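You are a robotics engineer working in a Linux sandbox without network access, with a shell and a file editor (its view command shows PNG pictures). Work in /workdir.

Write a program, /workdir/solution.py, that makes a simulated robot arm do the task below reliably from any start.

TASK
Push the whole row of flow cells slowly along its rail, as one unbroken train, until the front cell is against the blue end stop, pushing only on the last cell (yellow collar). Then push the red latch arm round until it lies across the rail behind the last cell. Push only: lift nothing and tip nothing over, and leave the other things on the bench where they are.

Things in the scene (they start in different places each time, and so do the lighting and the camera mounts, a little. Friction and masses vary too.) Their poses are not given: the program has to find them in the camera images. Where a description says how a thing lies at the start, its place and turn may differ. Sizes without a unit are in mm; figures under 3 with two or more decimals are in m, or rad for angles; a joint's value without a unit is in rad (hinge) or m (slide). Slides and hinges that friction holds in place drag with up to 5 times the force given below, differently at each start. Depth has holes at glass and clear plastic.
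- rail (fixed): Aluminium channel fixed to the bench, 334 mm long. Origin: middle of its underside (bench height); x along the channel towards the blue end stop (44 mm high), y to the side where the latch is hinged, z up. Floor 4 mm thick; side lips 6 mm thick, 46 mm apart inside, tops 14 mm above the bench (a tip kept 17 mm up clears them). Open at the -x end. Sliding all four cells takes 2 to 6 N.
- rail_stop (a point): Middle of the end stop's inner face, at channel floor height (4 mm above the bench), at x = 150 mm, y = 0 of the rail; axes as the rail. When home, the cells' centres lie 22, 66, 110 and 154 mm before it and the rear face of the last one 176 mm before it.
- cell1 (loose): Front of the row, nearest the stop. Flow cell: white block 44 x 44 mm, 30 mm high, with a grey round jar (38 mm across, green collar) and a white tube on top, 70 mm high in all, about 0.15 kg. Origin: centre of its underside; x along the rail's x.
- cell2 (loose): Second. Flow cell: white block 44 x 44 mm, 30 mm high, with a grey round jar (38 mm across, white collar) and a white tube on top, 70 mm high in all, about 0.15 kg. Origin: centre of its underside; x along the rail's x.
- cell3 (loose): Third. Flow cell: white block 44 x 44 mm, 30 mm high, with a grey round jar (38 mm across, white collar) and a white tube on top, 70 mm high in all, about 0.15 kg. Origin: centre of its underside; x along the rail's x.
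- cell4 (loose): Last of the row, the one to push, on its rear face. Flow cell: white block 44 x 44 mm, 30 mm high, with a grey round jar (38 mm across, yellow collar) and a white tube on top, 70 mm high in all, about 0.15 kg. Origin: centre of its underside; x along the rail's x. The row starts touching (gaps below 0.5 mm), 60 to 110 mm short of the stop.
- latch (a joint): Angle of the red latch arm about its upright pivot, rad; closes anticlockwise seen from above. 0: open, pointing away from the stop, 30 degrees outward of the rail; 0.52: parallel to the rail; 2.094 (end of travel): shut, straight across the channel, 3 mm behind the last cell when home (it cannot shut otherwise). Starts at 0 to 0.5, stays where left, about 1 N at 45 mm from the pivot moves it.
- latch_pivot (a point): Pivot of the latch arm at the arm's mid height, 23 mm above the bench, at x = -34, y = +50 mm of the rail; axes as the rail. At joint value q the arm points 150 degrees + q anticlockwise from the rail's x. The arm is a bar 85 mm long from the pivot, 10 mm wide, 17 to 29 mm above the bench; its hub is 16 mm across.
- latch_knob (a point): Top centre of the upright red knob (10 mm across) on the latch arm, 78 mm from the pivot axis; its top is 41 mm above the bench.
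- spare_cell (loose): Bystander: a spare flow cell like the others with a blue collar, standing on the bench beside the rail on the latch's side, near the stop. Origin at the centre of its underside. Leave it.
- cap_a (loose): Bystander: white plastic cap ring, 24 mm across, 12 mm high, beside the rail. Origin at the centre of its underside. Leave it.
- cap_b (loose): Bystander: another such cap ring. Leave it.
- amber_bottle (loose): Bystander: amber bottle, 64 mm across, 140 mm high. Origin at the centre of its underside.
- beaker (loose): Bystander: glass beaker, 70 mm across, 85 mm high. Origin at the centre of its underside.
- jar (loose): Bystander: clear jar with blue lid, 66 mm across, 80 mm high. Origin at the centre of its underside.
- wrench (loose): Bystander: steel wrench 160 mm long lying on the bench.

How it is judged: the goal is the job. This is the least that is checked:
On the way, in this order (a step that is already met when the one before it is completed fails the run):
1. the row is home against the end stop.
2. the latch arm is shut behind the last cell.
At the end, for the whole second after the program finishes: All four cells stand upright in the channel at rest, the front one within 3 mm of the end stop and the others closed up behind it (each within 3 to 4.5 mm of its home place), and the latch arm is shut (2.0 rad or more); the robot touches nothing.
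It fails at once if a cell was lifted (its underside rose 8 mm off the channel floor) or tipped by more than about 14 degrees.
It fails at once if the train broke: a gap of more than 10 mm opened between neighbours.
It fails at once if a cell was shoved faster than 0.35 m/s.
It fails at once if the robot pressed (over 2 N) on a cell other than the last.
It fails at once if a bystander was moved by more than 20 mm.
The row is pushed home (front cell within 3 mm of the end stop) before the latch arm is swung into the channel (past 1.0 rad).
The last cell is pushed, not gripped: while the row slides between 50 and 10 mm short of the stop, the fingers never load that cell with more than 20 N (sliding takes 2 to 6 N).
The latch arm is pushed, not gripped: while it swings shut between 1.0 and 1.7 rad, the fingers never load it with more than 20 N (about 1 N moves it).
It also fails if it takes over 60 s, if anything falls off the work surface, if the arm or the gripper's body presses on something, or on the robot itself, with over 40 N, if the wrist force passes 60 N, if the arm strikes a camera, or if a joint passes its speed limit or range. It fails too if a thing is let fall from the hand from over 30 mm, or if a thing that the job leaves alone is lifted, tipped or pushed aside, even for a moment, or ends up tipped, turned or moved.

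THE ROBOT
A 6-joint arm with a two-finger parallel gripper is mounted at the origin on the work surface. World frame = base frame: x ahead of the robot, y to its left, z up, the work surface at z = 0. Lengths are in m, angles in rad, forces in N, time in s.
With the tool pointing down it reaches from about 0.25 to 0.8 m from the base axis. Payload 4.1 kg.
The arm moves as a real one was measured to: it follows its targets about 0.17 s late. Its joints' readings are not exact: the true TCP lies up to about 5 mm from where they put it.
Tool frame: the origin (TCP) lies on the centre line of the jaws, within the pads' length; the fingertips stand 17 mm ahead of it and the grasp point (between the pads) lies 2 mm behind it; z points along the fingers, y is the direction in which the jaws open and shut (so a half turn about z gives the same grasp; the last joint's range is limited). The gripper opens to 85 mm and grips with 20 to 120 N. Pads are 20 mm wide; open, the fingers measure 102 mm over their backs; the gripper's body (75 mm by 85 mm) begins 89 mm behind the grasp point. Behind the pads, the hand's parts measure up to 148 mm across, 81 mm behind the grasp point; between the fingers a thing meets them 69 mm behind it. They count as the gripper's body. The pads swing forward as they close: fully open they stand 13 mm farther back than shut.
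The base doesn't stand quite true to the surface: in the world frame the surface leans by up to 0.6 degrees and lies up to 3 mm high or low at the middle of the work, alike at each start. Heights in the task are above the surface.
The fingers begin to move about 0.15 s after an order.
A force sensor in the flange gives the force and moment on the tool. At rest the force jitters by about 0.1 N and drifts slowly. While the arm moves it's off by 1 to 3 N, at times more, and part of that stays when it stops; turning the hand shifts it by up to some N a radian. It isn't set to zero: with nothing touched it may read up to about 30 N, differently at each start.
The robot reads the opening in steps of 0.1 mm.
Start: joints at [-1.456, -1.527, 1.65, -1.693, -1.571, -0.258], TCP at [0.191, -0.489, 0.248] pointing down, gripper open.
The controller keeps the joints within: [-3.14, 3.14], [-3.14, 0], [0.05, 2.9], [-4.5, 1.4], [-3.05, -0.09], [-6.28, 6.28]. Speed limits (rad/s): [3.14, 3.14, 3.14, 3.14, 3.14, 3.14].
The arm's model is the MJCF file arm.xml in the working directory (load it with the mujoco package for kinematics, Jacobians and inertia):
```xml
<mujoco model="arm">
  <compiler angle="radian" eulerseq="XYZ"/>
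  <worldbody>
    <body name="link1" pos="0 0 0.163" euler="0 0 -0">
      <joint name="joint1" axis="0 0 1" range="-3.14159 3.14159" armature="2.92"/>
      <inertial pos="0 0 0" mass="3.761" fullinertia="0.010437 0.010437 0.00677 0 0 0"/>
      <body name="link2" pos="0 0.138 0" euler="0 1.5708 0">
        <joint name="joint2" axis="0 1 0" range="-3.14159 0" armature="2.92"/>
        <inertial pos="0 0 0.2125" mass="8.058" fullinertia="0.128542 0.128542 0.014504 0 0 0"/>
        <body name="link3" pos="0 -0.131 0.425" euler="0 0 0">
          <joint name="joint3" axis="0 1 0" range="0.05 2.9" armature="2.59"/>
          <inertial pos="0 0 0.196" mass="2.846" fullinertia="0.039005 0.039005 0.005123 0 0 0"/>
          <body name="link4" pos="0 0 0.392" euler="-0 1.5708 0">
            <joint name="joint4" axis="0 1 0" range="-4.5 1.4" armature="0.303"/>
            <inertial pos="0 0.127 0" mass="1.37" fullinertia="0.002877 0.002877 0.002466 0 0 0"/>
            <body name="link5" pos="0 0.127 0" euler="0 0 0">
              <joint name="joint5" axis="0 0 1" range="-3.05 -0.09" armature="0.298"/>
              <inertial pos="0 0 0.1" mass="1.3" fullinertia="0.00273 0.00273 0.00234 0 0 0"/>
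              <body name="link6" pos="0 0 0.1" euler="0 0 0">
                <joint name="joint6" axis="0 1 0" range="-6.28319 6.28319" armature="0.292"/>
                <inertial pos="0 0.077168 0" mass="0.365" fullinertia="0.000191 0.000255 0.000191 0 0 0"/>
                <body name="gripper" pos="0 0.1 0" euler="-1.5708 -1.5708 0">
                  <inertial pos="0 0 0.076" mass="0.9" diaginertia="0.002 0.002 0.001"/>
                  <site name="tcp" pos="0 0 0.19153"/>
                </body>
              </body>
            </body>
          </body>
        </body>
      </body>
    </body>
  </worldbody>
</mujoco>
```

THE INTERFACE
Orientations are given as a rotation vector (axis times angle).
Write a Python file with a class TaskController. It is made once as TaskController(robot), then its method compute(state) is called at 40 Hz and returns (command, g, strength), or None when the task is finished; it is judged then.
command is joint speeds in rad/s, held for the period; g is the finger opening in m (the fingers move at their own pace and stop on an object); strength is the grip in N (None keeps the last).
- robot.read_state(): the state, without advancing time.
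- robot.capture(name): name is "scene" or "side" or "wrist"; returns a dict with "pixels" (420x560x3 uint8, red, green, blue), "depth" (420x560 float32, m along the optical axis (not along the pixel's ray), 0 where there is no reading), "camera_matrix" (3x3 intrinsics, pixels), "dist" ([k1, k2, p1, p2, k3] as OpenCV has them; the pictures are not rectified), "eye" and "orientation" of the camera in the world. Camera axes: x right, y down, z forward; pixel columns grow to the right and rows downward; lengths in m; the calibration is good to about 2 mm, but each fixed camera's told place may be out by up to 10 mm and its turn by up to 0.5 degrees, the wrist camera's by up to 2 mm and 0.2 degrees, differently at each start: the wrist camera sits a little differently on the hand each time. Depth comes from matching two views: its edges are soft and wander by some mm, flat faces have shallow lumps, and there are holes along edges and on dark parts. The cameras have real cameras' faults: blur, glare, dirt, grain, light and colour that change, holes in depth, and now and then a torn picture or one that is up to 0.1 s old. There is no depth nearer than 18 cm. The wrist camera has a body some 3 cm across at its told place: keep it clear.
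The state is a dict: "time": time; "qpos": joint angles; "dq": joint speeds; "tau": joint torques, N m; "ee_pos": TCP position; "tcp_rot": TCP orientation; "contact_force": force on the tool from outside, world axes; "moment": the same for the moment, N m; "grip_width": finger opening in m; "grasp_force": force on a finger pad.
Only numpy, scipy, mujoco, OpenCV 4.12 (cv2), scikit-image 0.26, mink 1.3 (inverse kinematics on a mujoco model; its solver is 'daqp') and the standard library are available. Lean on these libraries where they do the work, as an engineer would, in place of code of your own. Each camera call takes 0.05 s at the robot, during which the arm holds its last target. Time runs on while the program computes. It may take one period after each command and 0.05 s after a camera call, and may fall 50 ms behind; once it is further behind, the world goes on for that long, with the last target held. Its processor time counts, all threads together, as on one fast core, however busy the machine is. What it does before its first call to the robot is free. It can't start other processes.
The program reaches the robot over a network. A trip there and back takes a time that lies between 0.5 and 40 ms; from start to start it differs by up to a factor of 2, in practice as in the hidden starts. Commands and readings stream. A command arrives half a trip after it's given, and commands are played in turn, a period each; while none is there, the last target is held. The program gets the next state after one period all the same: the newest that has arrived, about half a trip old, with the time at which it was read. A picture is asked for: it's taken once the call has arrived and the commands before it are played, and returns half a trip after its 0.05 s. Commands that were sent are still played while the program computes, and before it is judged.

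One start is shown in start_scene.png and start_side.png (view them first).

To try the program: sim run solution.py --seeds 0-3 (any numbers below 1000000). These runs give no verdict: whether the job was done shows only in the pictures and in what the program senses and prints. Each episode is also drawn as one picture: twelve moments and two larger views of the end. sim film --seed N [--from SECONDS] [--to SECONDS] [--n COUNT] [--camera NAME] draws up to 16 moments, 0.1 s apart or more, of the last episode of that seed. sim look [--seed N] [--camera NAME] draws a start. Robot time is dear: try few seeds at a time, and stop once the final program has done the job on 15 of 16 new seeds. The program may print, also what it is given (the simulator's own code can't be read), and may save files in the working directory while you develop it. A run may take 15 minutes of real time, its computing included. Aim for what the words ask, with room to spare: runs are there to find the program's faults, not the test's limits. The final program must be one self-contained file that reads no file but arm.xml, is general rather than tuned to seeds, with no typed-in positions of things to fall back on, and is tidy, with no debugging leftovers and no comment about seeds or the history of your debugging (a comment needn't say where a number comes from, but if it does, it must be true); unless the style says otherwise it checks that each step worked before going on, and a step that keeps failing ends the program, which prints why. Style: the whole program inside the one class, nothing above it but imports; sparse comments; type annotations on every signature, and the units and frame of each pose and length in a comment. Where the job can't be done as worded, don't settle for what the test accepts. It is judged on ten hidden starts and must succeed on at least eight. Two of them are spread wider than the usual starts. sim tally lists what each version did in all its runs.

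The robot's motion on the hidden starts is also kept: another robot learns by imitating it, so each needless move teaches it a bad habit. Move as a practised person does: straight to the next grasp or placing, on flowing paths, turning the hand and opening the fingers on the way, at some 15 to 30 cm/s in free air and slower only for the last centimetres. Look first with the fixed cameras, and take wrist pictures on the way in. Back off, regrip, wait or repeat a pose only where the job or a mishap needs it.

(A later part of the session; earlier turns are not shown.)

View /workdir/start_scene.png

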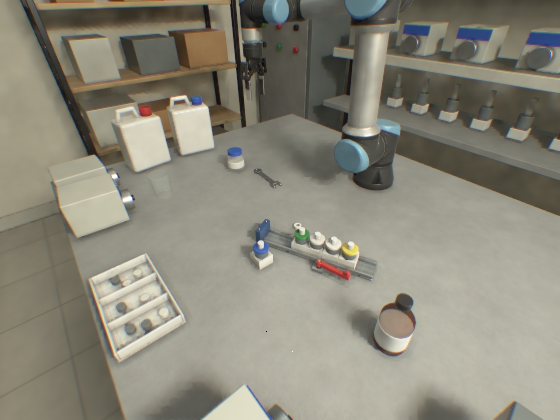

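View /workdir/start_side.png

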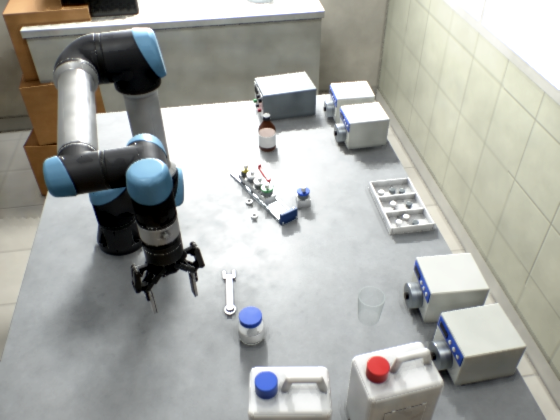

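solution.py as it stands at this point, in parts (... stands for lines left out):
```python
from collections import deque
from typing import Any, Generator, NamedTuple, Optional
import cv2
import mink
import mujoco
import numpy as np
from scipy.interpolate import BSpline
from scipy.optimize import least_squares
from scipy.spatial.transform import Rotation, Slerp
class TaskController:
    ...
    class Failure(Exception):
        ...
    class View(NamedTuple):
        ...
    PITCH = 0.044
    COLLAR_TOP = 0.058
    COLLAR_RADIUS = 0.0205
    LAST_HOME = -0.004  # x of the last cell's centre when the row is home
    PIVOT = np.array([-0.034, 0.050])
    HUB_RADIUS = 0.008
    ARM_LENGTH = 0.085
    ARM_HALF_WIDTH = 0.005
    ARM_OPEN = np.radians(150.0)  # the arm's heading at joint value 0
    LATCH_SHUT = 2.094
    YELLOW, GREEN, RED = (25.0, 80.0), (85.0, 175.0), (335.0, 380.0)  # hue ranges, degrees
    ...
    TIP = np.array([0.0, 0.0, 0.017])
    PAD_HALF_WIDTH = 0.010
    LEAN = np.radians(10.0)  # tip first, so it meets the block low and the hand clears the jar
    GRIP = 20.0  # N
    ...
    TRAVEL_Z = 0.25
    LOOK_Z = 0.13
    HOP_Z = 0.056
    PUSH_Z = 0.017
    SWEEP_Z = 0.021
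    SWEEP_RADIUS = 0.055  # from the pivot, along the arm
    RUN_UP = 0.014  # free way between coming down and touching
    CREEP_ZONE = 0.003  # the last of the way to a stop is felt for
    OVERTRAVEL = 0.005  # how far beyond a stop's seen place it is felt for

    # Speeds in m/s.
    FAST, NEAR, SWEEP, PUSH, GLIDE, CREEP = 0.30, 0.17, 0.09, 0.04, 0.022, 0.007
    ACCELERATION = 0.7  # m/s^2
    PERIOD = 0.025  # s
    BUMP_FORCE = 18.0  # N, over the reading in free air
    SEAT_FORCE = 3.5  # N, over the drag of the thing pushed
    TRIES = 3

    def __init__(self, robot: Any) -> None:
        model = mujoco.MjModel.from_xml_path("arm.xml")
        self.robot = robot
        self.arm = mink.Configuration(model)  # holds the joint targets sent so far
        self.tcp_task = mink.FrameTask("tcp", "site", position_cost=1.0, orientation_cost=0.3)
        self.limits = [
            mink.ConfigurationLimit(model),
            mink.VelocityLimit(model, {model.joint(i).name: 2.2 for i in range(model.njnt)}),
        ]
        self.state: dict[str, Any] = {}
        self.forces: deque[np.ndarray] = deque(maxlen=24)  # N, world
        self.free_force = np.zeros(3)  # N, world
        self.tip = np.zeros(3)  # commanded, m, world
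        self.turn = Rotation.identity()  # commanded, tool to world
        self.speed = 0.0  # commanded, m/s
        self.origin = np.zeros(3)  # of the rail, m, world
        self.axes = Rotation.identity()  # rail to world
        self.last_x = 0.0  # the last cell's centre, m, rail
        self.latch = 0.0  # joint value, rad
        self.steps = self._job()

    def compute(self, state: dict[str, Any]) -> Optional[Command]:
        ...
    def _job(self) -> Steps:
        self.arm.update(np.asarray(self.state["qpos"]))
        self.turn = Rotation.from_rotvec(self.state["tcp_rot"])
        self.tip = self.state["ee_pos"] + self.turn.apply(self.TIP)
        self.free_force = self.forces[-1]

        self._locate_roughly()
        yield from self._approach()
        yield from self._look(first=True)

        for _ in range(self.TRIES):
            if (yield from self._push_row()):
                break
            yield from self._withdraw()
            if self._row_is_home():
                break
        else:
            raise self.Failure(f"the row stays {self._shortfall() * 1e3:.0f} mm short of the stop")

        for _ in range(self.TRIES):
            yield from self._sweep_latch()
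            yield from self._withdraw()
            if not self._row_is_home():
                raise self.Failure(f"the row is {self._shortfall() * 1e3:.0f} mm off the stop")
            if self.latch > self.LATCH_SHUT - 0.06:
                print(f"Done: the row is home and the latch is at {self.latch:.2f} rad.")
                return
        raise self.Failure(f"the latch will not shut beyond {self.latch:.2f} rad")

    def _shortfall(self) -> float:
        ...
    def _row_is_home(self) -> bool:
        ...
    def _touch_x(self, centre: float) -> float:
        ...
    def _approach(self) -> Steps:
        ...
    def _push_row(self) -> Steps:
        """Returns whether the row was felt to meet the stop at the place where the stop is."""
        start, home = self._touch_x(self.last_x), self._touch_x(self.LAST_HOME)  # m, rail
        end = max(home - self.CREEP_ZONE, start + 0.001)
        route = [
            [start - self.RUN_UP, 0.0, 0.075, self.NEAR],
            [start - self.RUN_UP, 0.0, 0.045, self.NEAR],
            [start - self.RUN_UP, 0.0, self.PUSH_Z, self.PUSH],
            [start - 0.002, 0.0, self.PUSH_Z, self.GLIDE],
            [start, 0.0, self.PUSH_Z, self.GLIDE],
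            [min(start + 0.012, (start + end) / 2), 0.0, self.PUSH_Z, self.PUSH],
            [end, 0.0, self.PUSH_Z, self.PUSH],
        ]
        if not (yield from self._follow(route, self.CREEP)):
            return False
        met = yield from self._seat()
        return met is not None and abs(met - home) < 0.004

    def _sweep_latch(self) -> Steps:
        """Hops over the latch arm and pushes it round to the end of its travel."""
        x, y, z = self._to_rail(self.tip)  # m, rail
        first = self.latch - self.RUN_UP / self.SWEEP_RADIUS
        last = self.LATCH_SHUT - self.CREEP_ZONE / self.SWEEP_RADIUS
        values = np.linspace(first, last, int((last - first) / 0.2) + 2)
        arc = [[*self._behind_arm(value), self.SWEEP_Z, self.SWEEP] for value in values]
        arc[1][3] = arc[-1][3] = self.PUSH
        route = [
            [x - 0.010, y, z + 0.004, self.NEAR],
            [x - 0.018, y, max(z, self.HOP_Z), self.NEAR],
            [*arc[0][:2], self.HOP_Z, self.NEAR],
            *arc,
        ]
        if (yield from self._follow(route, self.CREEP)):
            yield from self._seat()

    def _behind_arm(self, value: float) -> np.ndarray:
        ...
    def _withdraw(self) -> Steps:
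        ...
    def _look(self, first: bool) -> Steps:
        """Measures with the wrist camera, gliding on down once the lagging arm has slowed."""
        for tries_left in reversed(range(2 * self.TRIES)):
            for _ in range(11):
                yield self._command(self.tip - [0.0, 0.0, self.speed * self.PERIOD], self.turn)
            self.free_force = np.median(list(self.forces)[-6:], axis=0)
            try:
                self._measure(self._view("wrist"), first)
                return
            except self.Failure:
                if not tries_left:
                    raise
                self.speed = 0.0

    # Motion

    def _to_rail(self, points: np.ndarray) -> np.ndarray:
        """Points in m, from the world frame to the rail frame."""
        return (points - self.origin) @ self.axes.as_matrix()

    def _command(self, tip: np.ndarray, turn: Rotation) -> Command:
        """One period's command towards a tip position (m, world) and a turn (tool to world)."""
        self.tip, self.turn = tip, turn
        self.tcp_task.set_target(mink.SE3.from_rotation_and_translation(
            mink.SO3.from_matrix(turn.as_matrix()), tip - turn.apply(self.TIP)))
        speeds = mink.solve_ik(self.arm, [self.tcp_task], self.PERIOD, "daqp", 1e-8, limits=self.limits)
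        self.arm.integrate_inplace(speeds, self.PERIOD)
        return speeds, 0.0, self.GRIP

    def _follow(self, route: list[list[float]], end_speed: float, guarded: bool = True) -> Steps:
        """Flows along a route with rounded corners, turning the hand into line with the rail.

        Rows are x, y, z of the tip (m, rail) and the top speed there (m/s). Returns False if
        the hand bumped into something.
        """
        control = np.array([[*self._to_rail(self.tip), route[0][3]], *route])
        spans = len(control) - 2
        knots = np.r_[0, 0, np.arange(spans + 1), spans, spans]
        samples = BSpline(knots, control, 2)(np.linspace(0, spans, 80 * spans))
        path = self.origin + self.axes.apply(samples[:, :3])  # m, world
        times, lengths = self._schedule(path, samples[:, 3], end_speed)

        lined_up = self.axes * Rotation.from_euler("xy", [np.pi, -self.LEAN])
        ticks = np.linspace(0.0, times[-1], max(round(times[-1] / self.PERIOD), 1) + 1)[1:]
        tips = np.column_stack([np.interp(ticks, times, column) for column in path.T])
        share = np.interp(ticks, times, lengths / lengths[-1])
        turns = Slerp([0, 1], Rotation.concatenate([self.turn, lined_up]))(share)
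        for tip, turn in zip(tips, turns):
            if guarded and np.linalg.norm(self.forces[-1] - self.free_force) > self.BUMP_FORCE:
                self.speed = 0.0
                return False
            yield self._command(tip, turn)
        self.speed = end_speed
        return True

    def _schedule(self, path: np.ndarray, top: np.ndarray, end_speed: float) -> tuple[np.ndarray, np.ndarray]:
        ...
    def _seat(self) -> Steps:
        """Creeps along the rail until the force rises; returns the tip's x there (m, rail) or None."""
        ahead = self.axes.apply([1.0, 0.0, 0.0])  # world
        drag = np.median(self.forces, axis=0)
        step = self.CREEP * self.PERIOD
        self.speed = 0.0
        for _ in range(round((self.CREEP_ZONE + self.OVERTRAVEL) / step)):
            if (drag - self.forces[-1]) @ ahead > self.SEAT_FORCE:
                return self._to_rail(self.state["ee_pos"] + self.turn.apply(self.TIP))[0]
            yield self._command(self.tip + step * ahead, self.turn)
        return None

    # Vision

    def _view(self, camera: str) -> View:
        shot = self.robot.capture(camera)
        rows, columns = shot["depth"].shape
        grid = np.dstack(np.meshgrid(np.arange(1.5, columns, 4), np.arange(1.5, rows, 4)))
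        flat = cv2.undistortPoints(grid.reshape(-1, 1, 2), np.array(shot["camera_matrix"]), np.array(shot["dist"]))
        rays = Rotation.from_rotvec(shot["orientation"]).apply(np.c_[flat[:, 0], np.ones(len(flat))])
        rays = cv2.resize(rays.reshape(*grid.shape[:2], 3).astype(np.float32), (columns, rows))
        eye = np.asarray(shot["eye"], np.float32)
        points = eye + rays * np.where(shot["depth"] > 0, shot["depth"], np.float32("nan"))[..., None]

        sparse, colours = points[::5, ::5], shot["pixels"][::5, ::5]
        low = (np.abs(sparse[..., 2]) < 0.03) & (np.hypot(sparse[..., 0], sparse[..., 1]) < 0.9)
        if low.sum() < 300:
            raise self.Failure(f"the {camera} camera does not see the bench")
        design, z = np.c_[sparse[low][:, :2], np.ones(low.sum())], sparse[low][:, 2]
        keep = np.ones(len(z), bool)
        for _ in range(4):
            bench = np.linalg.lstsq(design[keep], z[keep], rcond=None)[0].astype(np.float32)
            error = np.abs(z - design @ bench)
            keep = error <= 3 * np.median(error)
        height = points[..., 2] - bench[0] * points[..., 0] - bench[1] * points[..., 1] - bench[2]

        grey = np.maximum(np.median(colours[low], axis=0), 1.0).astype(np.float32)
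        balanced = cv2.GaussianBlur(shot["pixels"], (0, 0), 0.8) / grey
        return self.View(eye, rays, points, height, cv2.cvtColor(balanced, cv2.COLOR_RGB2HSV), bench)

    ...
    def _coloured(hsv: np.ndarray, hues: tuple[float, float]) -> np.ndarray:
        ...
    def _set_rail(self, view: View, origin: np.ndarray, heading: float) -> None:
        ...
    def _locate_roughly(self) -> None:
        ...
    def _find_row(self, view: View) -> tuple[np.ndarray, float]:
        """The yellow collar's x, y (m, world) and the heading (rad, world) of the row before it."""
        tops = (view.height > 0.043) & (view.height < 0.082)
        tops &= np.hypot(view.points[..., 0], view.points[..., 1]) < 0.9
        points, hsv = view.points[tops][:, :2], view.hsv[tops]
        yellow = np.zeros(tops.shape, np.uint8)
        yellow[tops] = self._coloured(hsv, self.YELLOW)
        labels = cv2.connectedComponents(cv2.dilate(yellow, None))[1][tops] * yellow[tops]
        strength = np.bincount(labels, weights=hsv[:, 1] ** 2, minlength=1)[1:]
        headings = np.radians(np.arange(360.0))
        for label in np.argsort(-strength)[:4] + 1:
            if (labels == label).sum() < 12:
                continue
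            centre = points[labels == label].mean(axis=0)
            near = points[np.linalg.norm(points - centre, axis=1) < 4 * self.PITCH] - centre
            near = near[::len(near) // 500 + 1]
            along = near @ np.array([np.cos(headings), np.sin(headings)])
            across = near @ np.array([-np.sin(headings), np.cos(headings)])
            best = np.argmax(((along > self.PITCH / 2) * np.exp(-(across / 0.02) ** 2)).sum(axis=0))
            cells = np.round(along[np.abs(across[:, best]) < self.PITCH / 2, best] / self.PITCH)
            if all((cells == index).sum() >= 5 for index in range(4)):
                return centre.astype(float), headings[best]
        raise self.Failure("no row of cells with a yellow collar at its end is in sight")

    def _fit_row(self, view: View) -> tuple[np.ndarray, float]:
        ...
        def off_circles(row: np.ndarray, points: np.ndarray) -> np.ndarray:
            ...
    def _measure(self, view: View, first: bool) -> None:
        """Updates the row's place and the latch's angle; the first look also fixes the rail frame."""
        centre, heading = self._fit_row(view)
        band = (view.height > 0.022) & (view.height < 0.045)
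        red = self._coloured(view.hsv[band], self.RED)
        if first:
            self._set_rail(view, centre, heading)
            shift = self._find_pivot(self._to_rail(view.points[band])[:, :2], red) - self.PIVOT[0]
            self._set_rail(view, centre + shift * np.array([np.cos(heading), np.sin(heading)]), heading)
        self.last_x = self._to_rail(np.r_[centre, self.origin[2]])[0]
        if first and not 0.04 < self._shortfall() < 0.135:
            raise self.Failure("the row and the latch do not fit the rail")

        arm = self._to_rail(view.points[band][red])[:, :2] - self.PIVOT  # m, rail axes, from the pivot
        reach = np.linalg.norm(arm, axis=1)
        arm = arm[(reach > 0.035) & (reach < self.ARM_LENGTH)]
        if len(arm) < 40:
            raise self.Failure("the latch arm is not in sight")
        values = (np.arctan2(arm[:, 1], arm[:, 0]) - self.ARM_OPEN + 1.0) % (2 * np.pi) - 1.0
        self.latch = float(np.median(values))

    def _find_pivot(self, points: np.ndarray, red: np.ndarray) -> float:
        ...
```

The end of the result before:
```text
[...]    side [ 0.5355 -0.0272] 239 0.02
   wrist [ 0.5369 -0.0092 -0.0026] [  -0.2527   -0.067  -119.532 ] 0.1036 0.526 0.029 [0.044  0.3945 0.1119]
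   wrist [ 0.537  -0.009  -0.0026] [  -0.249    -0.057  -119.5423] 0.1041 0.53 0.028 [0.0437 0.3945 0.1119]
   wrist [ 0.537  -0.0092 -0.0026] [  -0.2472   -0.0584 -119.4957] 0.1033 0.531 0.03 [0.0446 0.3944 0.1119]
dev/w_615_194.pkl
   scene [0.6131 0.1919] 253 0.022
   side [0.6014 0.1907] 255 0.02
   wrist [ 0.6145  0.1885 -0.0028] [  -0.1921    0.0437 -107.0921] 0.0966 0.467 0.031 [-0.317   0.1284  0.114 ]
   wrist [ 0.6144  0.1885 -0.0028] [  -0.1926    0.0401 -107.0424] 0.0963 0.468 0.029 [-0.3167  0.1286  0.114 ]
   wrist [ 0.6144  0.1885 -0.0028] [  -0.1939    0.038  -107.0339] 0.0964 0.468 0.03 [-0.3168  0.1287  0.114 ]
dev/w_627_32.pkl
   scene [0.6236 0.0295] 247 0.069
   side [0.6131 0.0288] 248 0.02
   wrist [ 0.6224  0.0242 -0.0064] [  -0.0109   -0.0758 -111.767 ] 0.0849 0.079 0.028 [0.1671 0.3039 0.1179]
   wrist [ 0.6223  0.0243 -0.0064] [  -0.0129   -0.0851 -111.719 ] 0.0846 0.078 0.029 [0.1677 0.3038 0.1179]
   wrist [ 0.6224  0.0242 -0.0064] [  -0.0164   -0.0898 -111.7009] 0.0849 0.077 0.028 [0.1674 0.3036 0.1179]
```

```bash
cd /workdir; cat > dev/wrap.py <<'E'

import pickle
_Base = TaskController
class _Rb:
    def __init__(s, r): s.r=r; s.shots=[]
    def capture(s, n):
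        c=s.r.capture(n); s.shots.append((n,c)); return c
class TaskController(_Base):
    def __init__(s, robot):
        super().__init__(_Rb(robot)); s.log=[]
    def _measure(s, view, first):
        try: super()._measure(view, first)
        except s.Failure as e: print('measure failed', e); raise
        print('t %.2f short %.1f latch %.3f'%(s.state['time'], s._shortfall()*1e3, s.latch), s.origin.round(4), s.axes.as_euler('xyz',degrees=True).round(1))
    def _seat(s):
        m = yield from super()._seat()
        print('t %.2f seat'%s.state['time'], m and round(m*1e3,1)); return m
    def compute(s, st):
        out = super().compute(st)
        tip = st['ee_pos']+Rotation.from_rotvec(st['tcp_rot']).apply(s.TIP)
        s.log.append((st['time'],*s.tip,*tip,*st['contact_force'],st['grasp_force'],st['grip_width']))
        if out is None:
            n='/workdir/dev/r_%d_%d.pkl'%(s.origin[0]*1e3,s.origin[1]*1e3); print(n)
            pickle.dump(dict(log=np.array(s.log),shots=s.robot.shots,o=s.origin,A=s.axes.as_matrix()),open(n,'wb'))
        return out
E
cat solution.py dev/wrap.py > dev/t.py; sim run dev/t.py --seeds 12-13
cat > dev/plot.py <<'E'
import sys,pickle,numpy as np,cv2
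rows=[]
for f in sys.argv[1:]:
    d=pickle.load(open(f,'rb'));L=d['log'];t=L[:,0];P=(L[:,4:7]-d['o'])@d['A'];F=(L[:,7:10]-np.median(L[(t>3.4)&(t<4),7:10],0))@d['A']
    v=np.linalg.norm(P[4:]-P[:-4],axis=1)/(t[4:]-t[:-4]+1e-9)
    im=np.full((420,900,3),255,'u1')
    def ln(x,y,c): cv2.polylines(im,[np.c_[x,y].astype('i4')],False,c,1,cv2.LINE_AA)
    for k in range(0,18): ln([k*55]*2,[0,420],(225,)*3)
    for k in range(-20,11,5): ln([0,900],[100-k*8]*2,(225,)*3)
    for k in range(4): ln([0,900],[415-k*50]*2,(255,220,200))
    for i,c in enumerate([(0,0,255),(0,160,0),(255,0,0)]): ln(t*55,100-F[:,i]*8,c)
    ln(t[2:-2]*55,415-v*500,(0,0,0))
    a=im;im=np.full((420,420,3),255,'u1')
    ln(380+P[:,0]*2000,230-P[:,1]*2000,(0,0,0));ln(380+P[:,0]*2000,415-P[:,2]*2000,(255,0,0));cv2.circle(im,(312,130),16,(0,0,255))
    ws=[c['pixels'][:,130:430,::-1] for n,c in d['shots'] if n=='wrist']
    rows.append(np.hstack([a,im,ws[0],ws[-1]]))
cv2.imwrite('dev/o.png',np.vstack(rows))
E
python3 dev/plot.py dev/r_*.pkl
```

View /workdir/dev/o.png

```text
seed 12: ran (14.04 s, 0.11 s of it while the program computed)
  peaks (forces smoothed over 0.04 s; joint_speed as a share of its limit): {'wrist_N': 8.92, 'joint_speed': 0.33}
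  printed:
    t 3.74 short 94.4 latch 0.480 [ 5.328e-01  4.390e-02 -4.000e-04] [  -0.   -0. -110.]
    t 8.34 seat -35.2
    t 11.62 seat -48.3
    t 12.67 short 1.4 latch 2.096 [ 5.328e-01  4.390e-02 -4.000e-04] [  -0.   -0. -110.]
    Done: the row is home and the latch is at 2.10 rad.
    /workdir/dev/r_532_43.pkl
seed 13: ran (14.11 s, 0.07 s of it while the program computed)
  peaks (forces smoothed over 0.04 s; joint_speed as a share of its limit): {'wrist_N': 7.27, 'joint_speed': 0.31}
  printed:
    t 3.38 short 107.0 latch 0.489 [ 0.5482 -0.0758 -0.0024] [  -0.2   -0.2 -104.8]
    t 8.38 seat -35.1
    t 11.68 seat -48.0
    t 12.73 short 0.6 latch 2.100 [ 0.5482 -0.0758 -0.0024] [  -0.2   -0.2 -104.8]
    Done: the row is home and the latch is at 2.10 rad.
    /workdir/dev/r_548_-75.pkl
seed 12 drawn, picture: /workdir/pics/film_14_12.png
seed 13 drawn, picture: /workdir/pics/film_14_13.png
2 run
```

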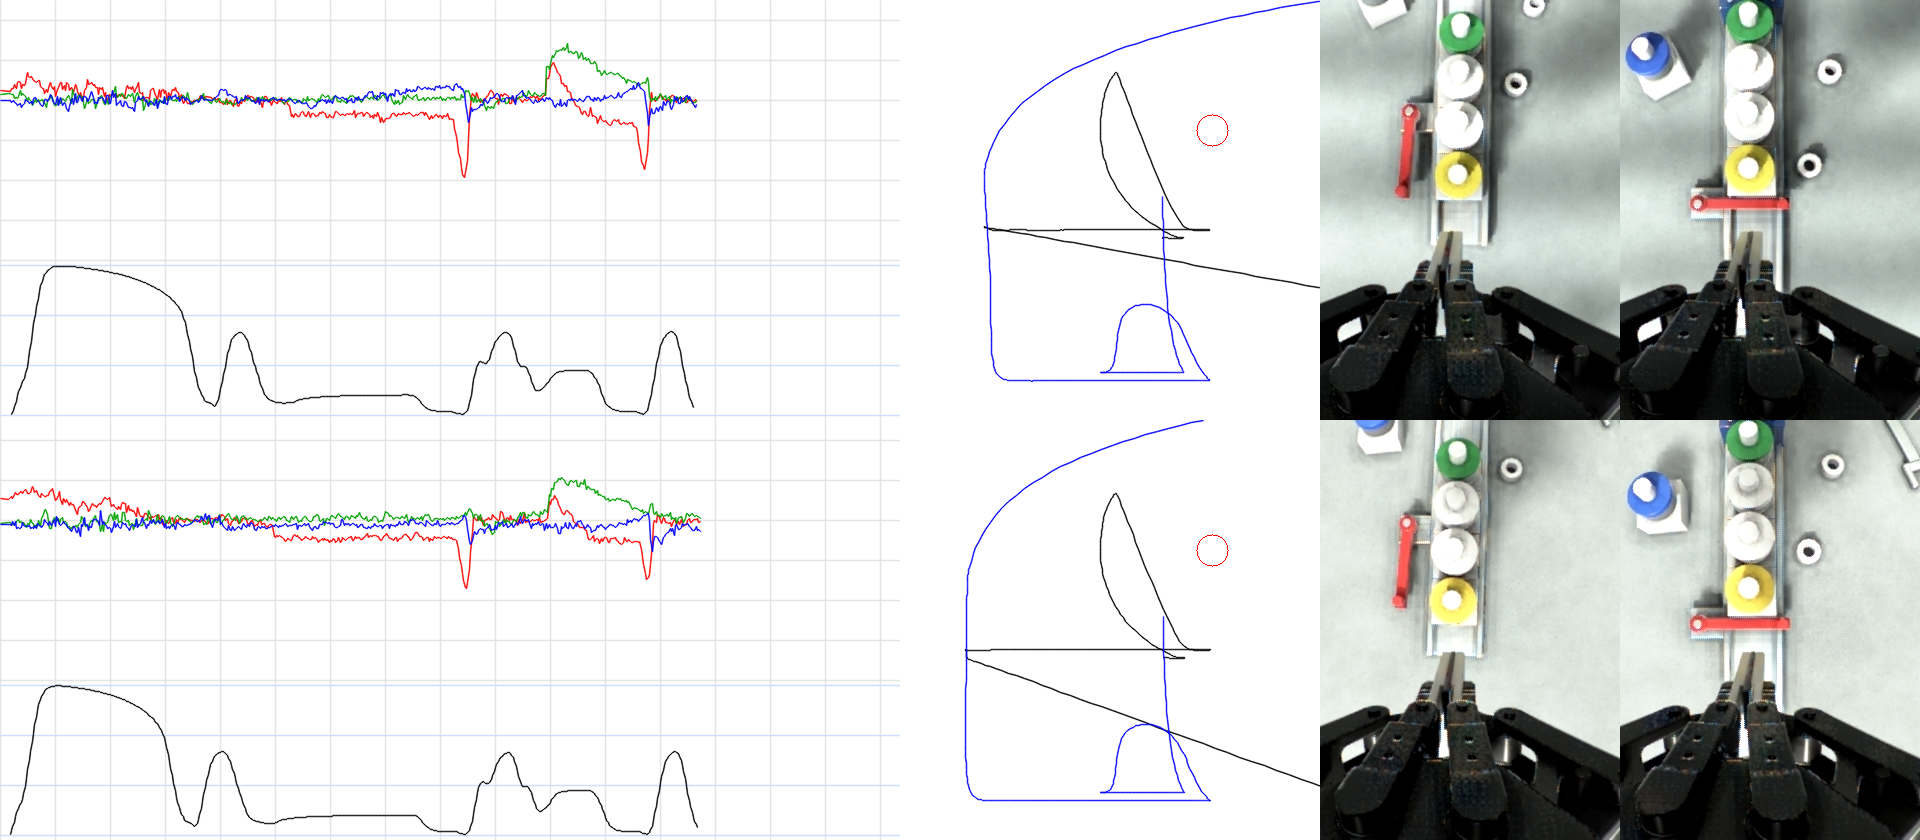

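View /workdir/pics/film_14_12.png

```bash
cd /workdir; sim film --seed 12 --from 5.5 --to 13 --n 12 --camera wrist
```

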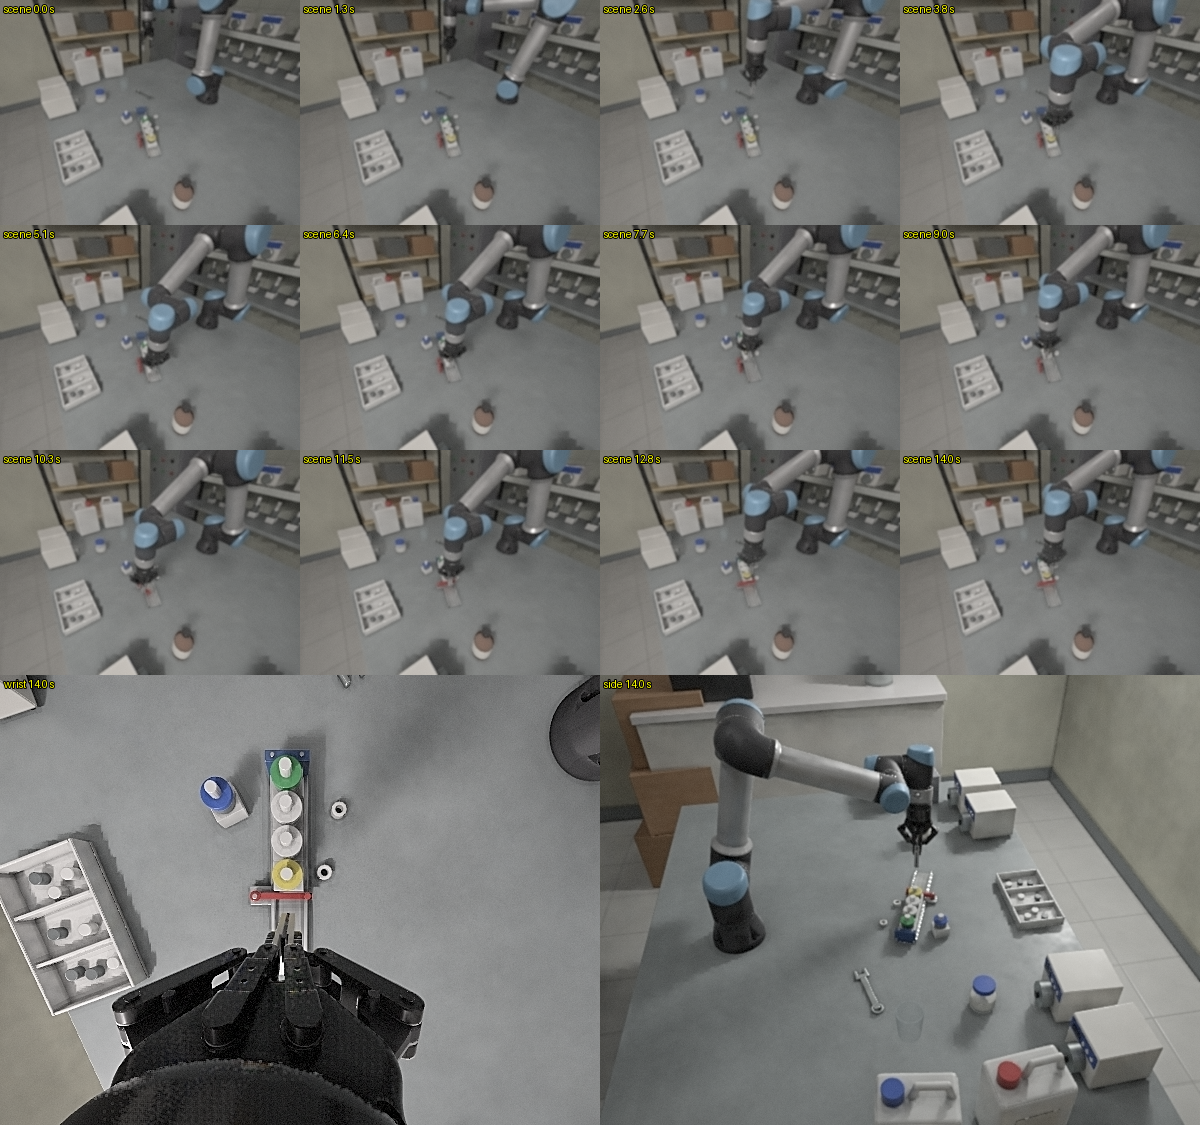

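```text
picture: /workdir/pics/part_0_12.png
```

View /workdir/pics/part_0_12.png

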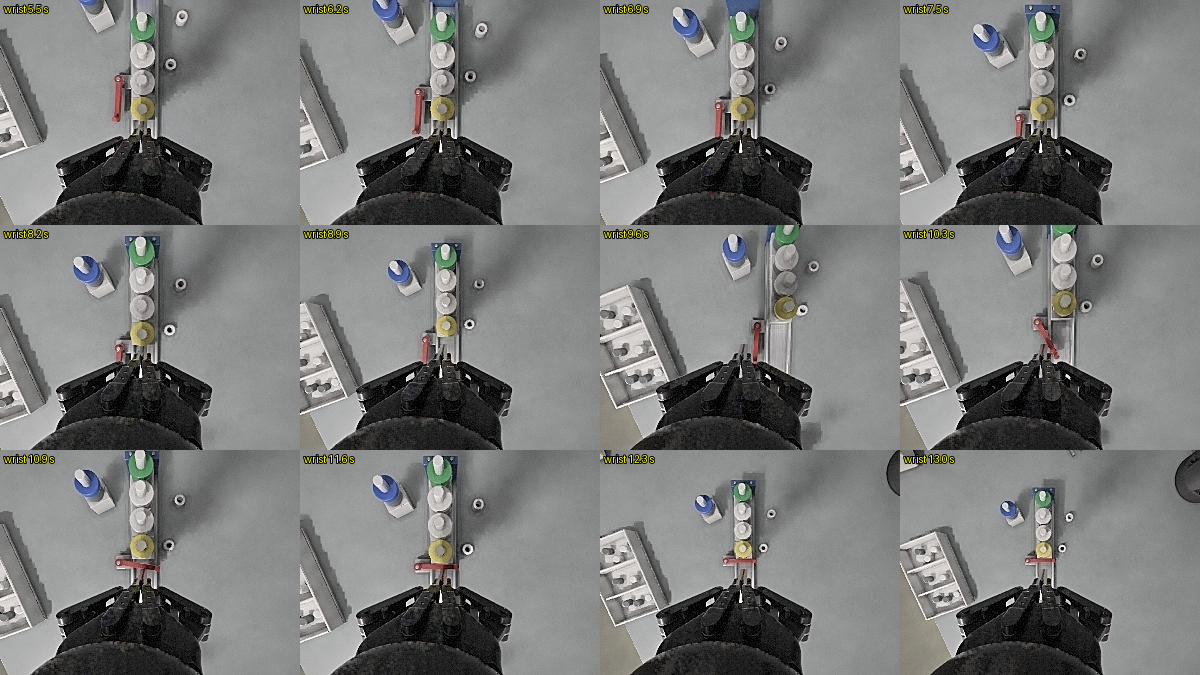

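```bash
cd /workdir; python3 - <<'E'
s=open('solution.py').read()
def rep(a,b):
    global s
    assert s.count(a)==1,a
    s=s.replace(a,b)
rep("OVERTRAVEL = 0.005","OVERTRAVEL = 0.008")
rep("0.04, 0.022, 0.007","0.04, 0.022, 0.008")
rep("SEAT_FORCE = 3.5","SEAT_FORCE = 4.0")
rep("abs(met - home) < 0.004","-0.002 < met - home < 0.005")
rep("""        for tries_left in reversed(range(2 * self.TRIES)):
            for _ in range(11):
""","""        x, _, z = self._to_rail(self.tip)  # m, rail
        others = [(x, 0.03, z + 0.02), (x + 0.02, -0.03, z + 0.03), (x - 0.02, -0.01, z + 0.06)]
        while True:
            for _ in range(round(self.LAG / self.PERIOD)):
""")
rep("""                if not tries_left:
                    raise
                self.speed = 0.0
""","""                if not others:
                    raise
            # Dirt and glare hide other things from another viewpoint.
            viewpoint = np.array(others.pop(0))  # m, rail
            middle = (viewpoint + self._to_rail(self.tip)) / 2
            self.speed = 0.0
            yield from self._follow([[*middle, self.NEAR], [*viewpoint, self.NEAR]], 0.0)
""")
rep("""    PERIOD = 0.025  # s
""","""    PERIOD = 0.025  # s
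    LAG = 0.275  # s, for the arm to catch up with a change of speed
""")
rep("""        self.arm.integrate_inplace(speeds, self.PERIOD)
""","""        self.arm.integrate_inplace(speeds, self.PERIOD)
        if np.linalg.norm(self.tcp_task.compute_error(self.arm)[:3]) > 0.02:
            raise self.Failure("the route is out of the arm's reach")
""")
rep("""            if guarded and np.linalg.norm(self.forces[-1] - self.free_force) > self.BUMP_FORCE:
""","""            if guarded and np.linalg.norm(self._force() - self.free_force) > self.BUMP_FORCE:
""")
rep("(drag - self.forces[-1]) @ ahead","(drag - self._force()) @ ahead")
rep("""    def _command(self""","""    def _force(self) -> np.ndarray:
        \"\"\"The force on the tool without single spikes; N, world.\"\"\"
        return np.median(list(self.forces)[-3:], axis=0)

    def _command(self""")
open('solution.py','w').write(s)
E
cat > dev/fault.py <<'E'

_B2 = TaskController
class TaskController(_B2):
    nm=0; npush=0; nsw=0
    def _measure(s, view, first):
        s.nm+=1
        if s.nm<=2: print('injected picture failure'); raise s.Failure('x')
        super()._measure(view, first)
    def _push_row(s):
        s.npush+=1
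        if s.npush==1: s.CREEP_ZONE=0.02; s.OVERTRAVEL=-0.012
        r = yield from super()._push_row()
        s.CREEP_ZONE=0.003; s.OVERTRAVEL=0.008
        return r
    def _sweep_latch(s):
        s.nsw+=1
        if s.nsw==1: s.LATCH_SHUT=1.6
        yield from super()._sweep_latch()
        s.LATCH_SHUT=2.094
E
cat > dev/reach.py <<'E'
import sys,numpy as np,itertools
sys.path.insert(0,'.')
from solution import *
T=TaskController
for x,y,a in itertools.product((.33,.72),(-.25,.25),(-165,-90,-15)):
    t=T(None);t.arm.update(np.array([-1.456,-1.527,1.65,-1.693,-1.571,-.258]));X=t.arm.get_transform_frame_to_world('tcp','site')
    t.turn=Rotation.from_matrix(X.rotation().as_matrix());t.tip=X.translation()+t.turn.apply(t.TIP);t.forces.append(np.zeros(3))
    t.origin=np.array([x,y,0]);t.axes=Rotation.from_euler('z',a,degrees=True);t.last_x=-.114;t.state={}
    m=0;e=0;r=9
    try:
        for g in(t._approach,t._push_row,t._sweep_latch):
            for c in g(): m=max(m,abs(c[0]).max());e=max(e,np.linalg.norm(t.tcp_task.compute_error(t.arm)[:3]));r=min(r,np.hypot(*t.tip[:2]))
        print(x,y,a,round(m,2),round(e,4),round(r,2))
    except T.Failure as f: print(x,y,a,f,t.tip.round(2))
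E
python3 dev/reach.py; rm dev/r_*; cat solution.py dev/wrap.py dev/fault.py > dev/t.py; sim run dev/t.py --seeds 10; python3 dev/plot.py dev/r_*.pkl
```

View /workdir/dev/o.png

```text
0.33 -0.25 -165 1.78 0.0002 0.43
0.33 -0.25 -90 1.01 0.0001 0.34
0.33 -0.25 -15 0.92 0.0001 0.27
0.33 0.25 -165 1.44 0.0001 0.35
0.33 0.25 -90 1.38 0.0001 0.26
0.33 0.25 -15 2.2 0.0028 0.18
0.72 -0.25 -165 the route is out of the arm's reach [ 0.83 -0.23  0.18]
0.72 -0.25 -90 0.79 0.0001 0.51
0.72 -0.25 -15 0.56 0.0 0.51
0.72 0.25 -165 the route is out of the arm's reach [0.81 0.22 0.19]
0.72 0.25 -90 1.53 0.0001 0.41
0.72 0.25 -15 0.82 0.0001 0.38
seed 10: ran (22.43 s)
  peaks (forces smoothed over 0.04 s; joint_speed as a share of its limit): {'wrist_N': 10.08, 'joint_speed': 0.32}
  printed:
    injected picture failure
    injected picture failure
    t 5.26 short 84.6 latch 0.072 [ 0.5898 -0.0583 -0.0065] [-0.000e+00 -1.000e-01 -1.116e+02]
    t 9.72 seat None
    t 10.79 short 14.7 latch 0.059 [ 0.5898 -0.0583 -0.0065] [-0.000e+00 -1.000e-01 -1.116e+02]
    t 13.38 seat -33.7
    t 16.30 seat -74.3
    t 17.35 short -0.2 latch 1.562 [ 0.5898 -0.0583 -0.0065] [-0.000e+00 -1.000e-01 -1.116e+02]
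    t 19.98 seat -46.6
    t 21.03 short -0.0 latch 2.102 [ 0.5898 -0.0583 -0.0065] [-0.000e+00 -1.000e-01 -1.116e+02]
    Done: the row is home and the latch is at 2.10 rad.
    /workdir/dev/r_589_-58.pkl
seed 10 drawn, picture: /workdir/pics/film_15_10.png
1 run
```

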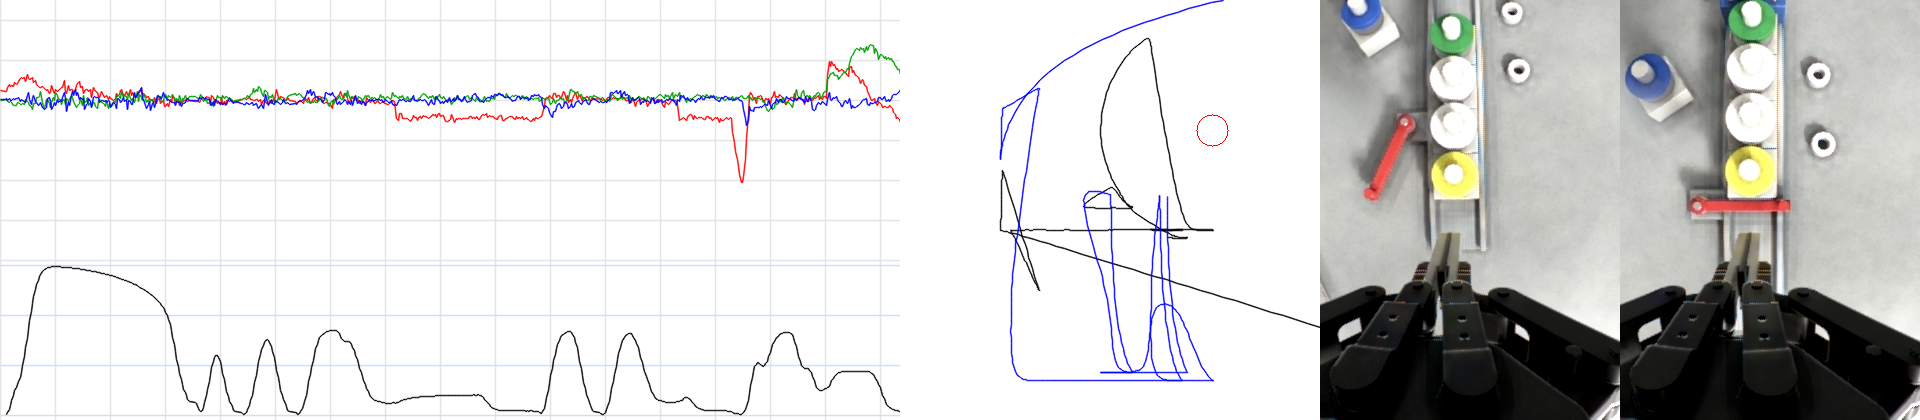

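```bash
cd /workdir; python3 - <<'E'
s=open('solution.py').read()
def rep(a,b):
    global s
    assert s.count(a)==1,a
    s=s.replace(a,b)
rep("-0.002 < met - home < 0.005","met > home - 0.002")
rep("""        drag = np.median(self.forces, axis=0)
        step = self.CREEP * self.PERIOD
        self.speed = 0.0
        for _ in range(round((self.CREEP_ZONE + self.OVERTRAVEL) / step)):
            if (drag - self._force()) @ ahead > self.SEAT_FORCE:
""","""        drag = self._force()  # N, world
        step = self.CREEP * self.PERIOD  # m
        self.speed = 0.0
        for tick in range(round((self.CREEP_ZONE + self.OVERTRAVEL) / step)):
            if tick * self.PERIOD <= self.LAG:
                drag = np.median(self.forces, axis=0)
            elif (drag - self._force()) @ ahead > self.SEAT_FORCE:
""")
rep("deque(maxlen=24)  # N, world","deque(maxlen=7)  # the latest readings, N, world")
rep("np.median(list(self.forces)[-6:], axis=0)","np.median(self.forces, axis=0)")
rep('''        """Flows along a route with rounded corners, turning the hand into line with the rail.

        Rows are x, y, z of the tip (m, rail) and the top speed there (m/s). Returns False if
        the hand bumped into something.''','''        """Flows along a route with rounded corners, turning the hand into line with the rail.

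        Rows are x, y, z of the tip (m, rail) and the top speed there (m/s, as is end_speed).
        Returns False if the hand bumped into something.''')
rep("""        self.tip = self.state["ee_pos"] + self.turn.apply(self.TIP)
""","""        self.tip = self.state["ee_pos"] + self.turn.apply(self.TIP)  # m, world
""")
rep("""        end = max(home - self.CREEP_ZONE, start + 0.001)
""","""        end = max(home - self.CREEP_ZONE, start + 0.001)  # m, rail
""")
rep("""        first = self.latch - self.RUN_UP / self.SWEEP_RADIUS
        last = self.LATCH_SHUT - self.CREEP_ZONE / self.SWEEP_RADIUS
""","""        first = self.latch - self.RUN_UP / self.SWEEP_RADIUS  # joint value, rad
        last = self.LATCH_SHUT - self.CREEP_ZONE / self.SWEEP_RADIUS  # joint value, rad
""")
rep("""        lined_up = self.axes * Rotation.from_euler("xy", [np.pi, -self.LEAN])
""","""        lined_up = self.axes * Rotation.from_euler("xy", [np.pi, -self.LEAN])  # tool to world
""")
rep("""    def _view(self, camera: str) -> View:
""","""    def _view(self, camera: str) -> View:
        \"\"\"Takes a picture and fits the bench's plane to it; lengths in m, world.\"\"\"
""")
rep("""collars' outline; returns as _find_row does.\"\"\"""","""collars; returns the last one's x, y (m) and the heading (rad), world.\"\"\"""")
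rep("""        centre, heading = self._fit_row(view)
        band = (view.height > 0.022) & (view.height < 0.045)
""","""        centre, heading = self._fit_row(view)  # m and rad, world
        band = (view.height > 0.022) & (view.height < 0.045)  # the latch's heights, m above the bench
""")
rep("""        tops = (view.height > 0.043) & (view.height < 0.082)
""","""        tops = (view.height > 0.043) & (view.height < 0.082)  # jars and tubes, m above the bench
""")
open('solution.py','w').write(s)
E
rm dev/r_*; cat solution.py dev/wrap.py > dev/t.py; sim run dev/t.py --seeds 20-23 | grep -v drawn; python3 dev/plot.py dev/r_*.pkl
```

View /workdir/dev/o.png

```text
seed 20: ran (13.88 s, 0.06 s of it while the program computed)
  peaks (forces smoothed over 0.04 s; joint_speed as a share of its limit): {'wrist_N': 12.31, 'joint_speed': 0.32}
  printed:
    t 3.32 short 90.6 latch 0.181 [ 0.4624 -0.0046 -0.0018] [ -0.1   0.1 -88.3]
    t 7.86 seat -34.3
    t 11.46 seat -47.3
    t 12.51 short 0.7 latch 2.106 [ 0.4624 -0.0046 -0.0018] [ -0.1   0.1 -88.3]
    Done: the row is home and the latch is at 2.11 rad.
    /workdir/dev/r_462_-4.pkl
seed 21: ran (13.63 s, 0.58 s of it while the program computed)
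  peaks (forces smoothed over 0.04 s; joint_speed as a share of its limit): {'wrist_N': 11.24, 'joint_speed': 0.36}
  printed:
    t 3.60 short 79.7 latch 0.351 [ 0.4428 -0.089  -0.0008] [-2.000e-01 -1.000e-01 -1.154e+02]
    t 7.81 seat -35.1
    t 11.18 seat -48.1
    t 12.23 short 1.0 latch 2.108 [ 0.4428 -0.089  -0.0008] [-2.000e-01 -1.000e-01 -1.154e+02]
    Done: the row is home and the latch is at 2.11 rad.
    /workdir/dev/r_442_-89.pkl
seed 22: ran (13.67 s)
  peaks (forces smoothed over 0.04 s; joint_speed as a share of its limit): {'wrist_N': 12.21, 'joint_speed': 0.27}
  printed:
    t 3.34 short 88.5 latch 0.372 [ 0.5646 -0.0259 -0.0037] [ -0.2  -0.1 -79.8]
    t 7.82 seat -34.8
    t 11.22 seat -47.8
    t 12.27 short 1.1 latch 2.098 [ 0.5646 -0.0259 -0.0037] [ -0.2  -0.1 -79.8]
    Done: the row is home and the latch is at 2.10 rad.
    /workdir/dev/r_564_-25.pkl
seed 23: ran (13.89 s, 0.08 s of it while the program computed)
  peaks (forces smoothed over 0.04 s; joint_speed as a share of its limit): {'wrist_N': 10.58, 'joint_speed': 0.35}
  printed:
    t 3.42 short 78.2 latch 0.205 [ 0.4936 -0.0108 -0.0009] [  -0.2    0.  -114.3]
    t 7.77 seat -33.5
    t 11.47 seat -46.4
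    t 12.52 short 0.5 latch 2.104 [ 0.4936 -0.0108 -0.0009] [  -0.2    0.  -114.3]
    Done: the row is home and the latch is at 2.10 rad.
    /workdir/dev/r_493_-10.pkl
4 run
```

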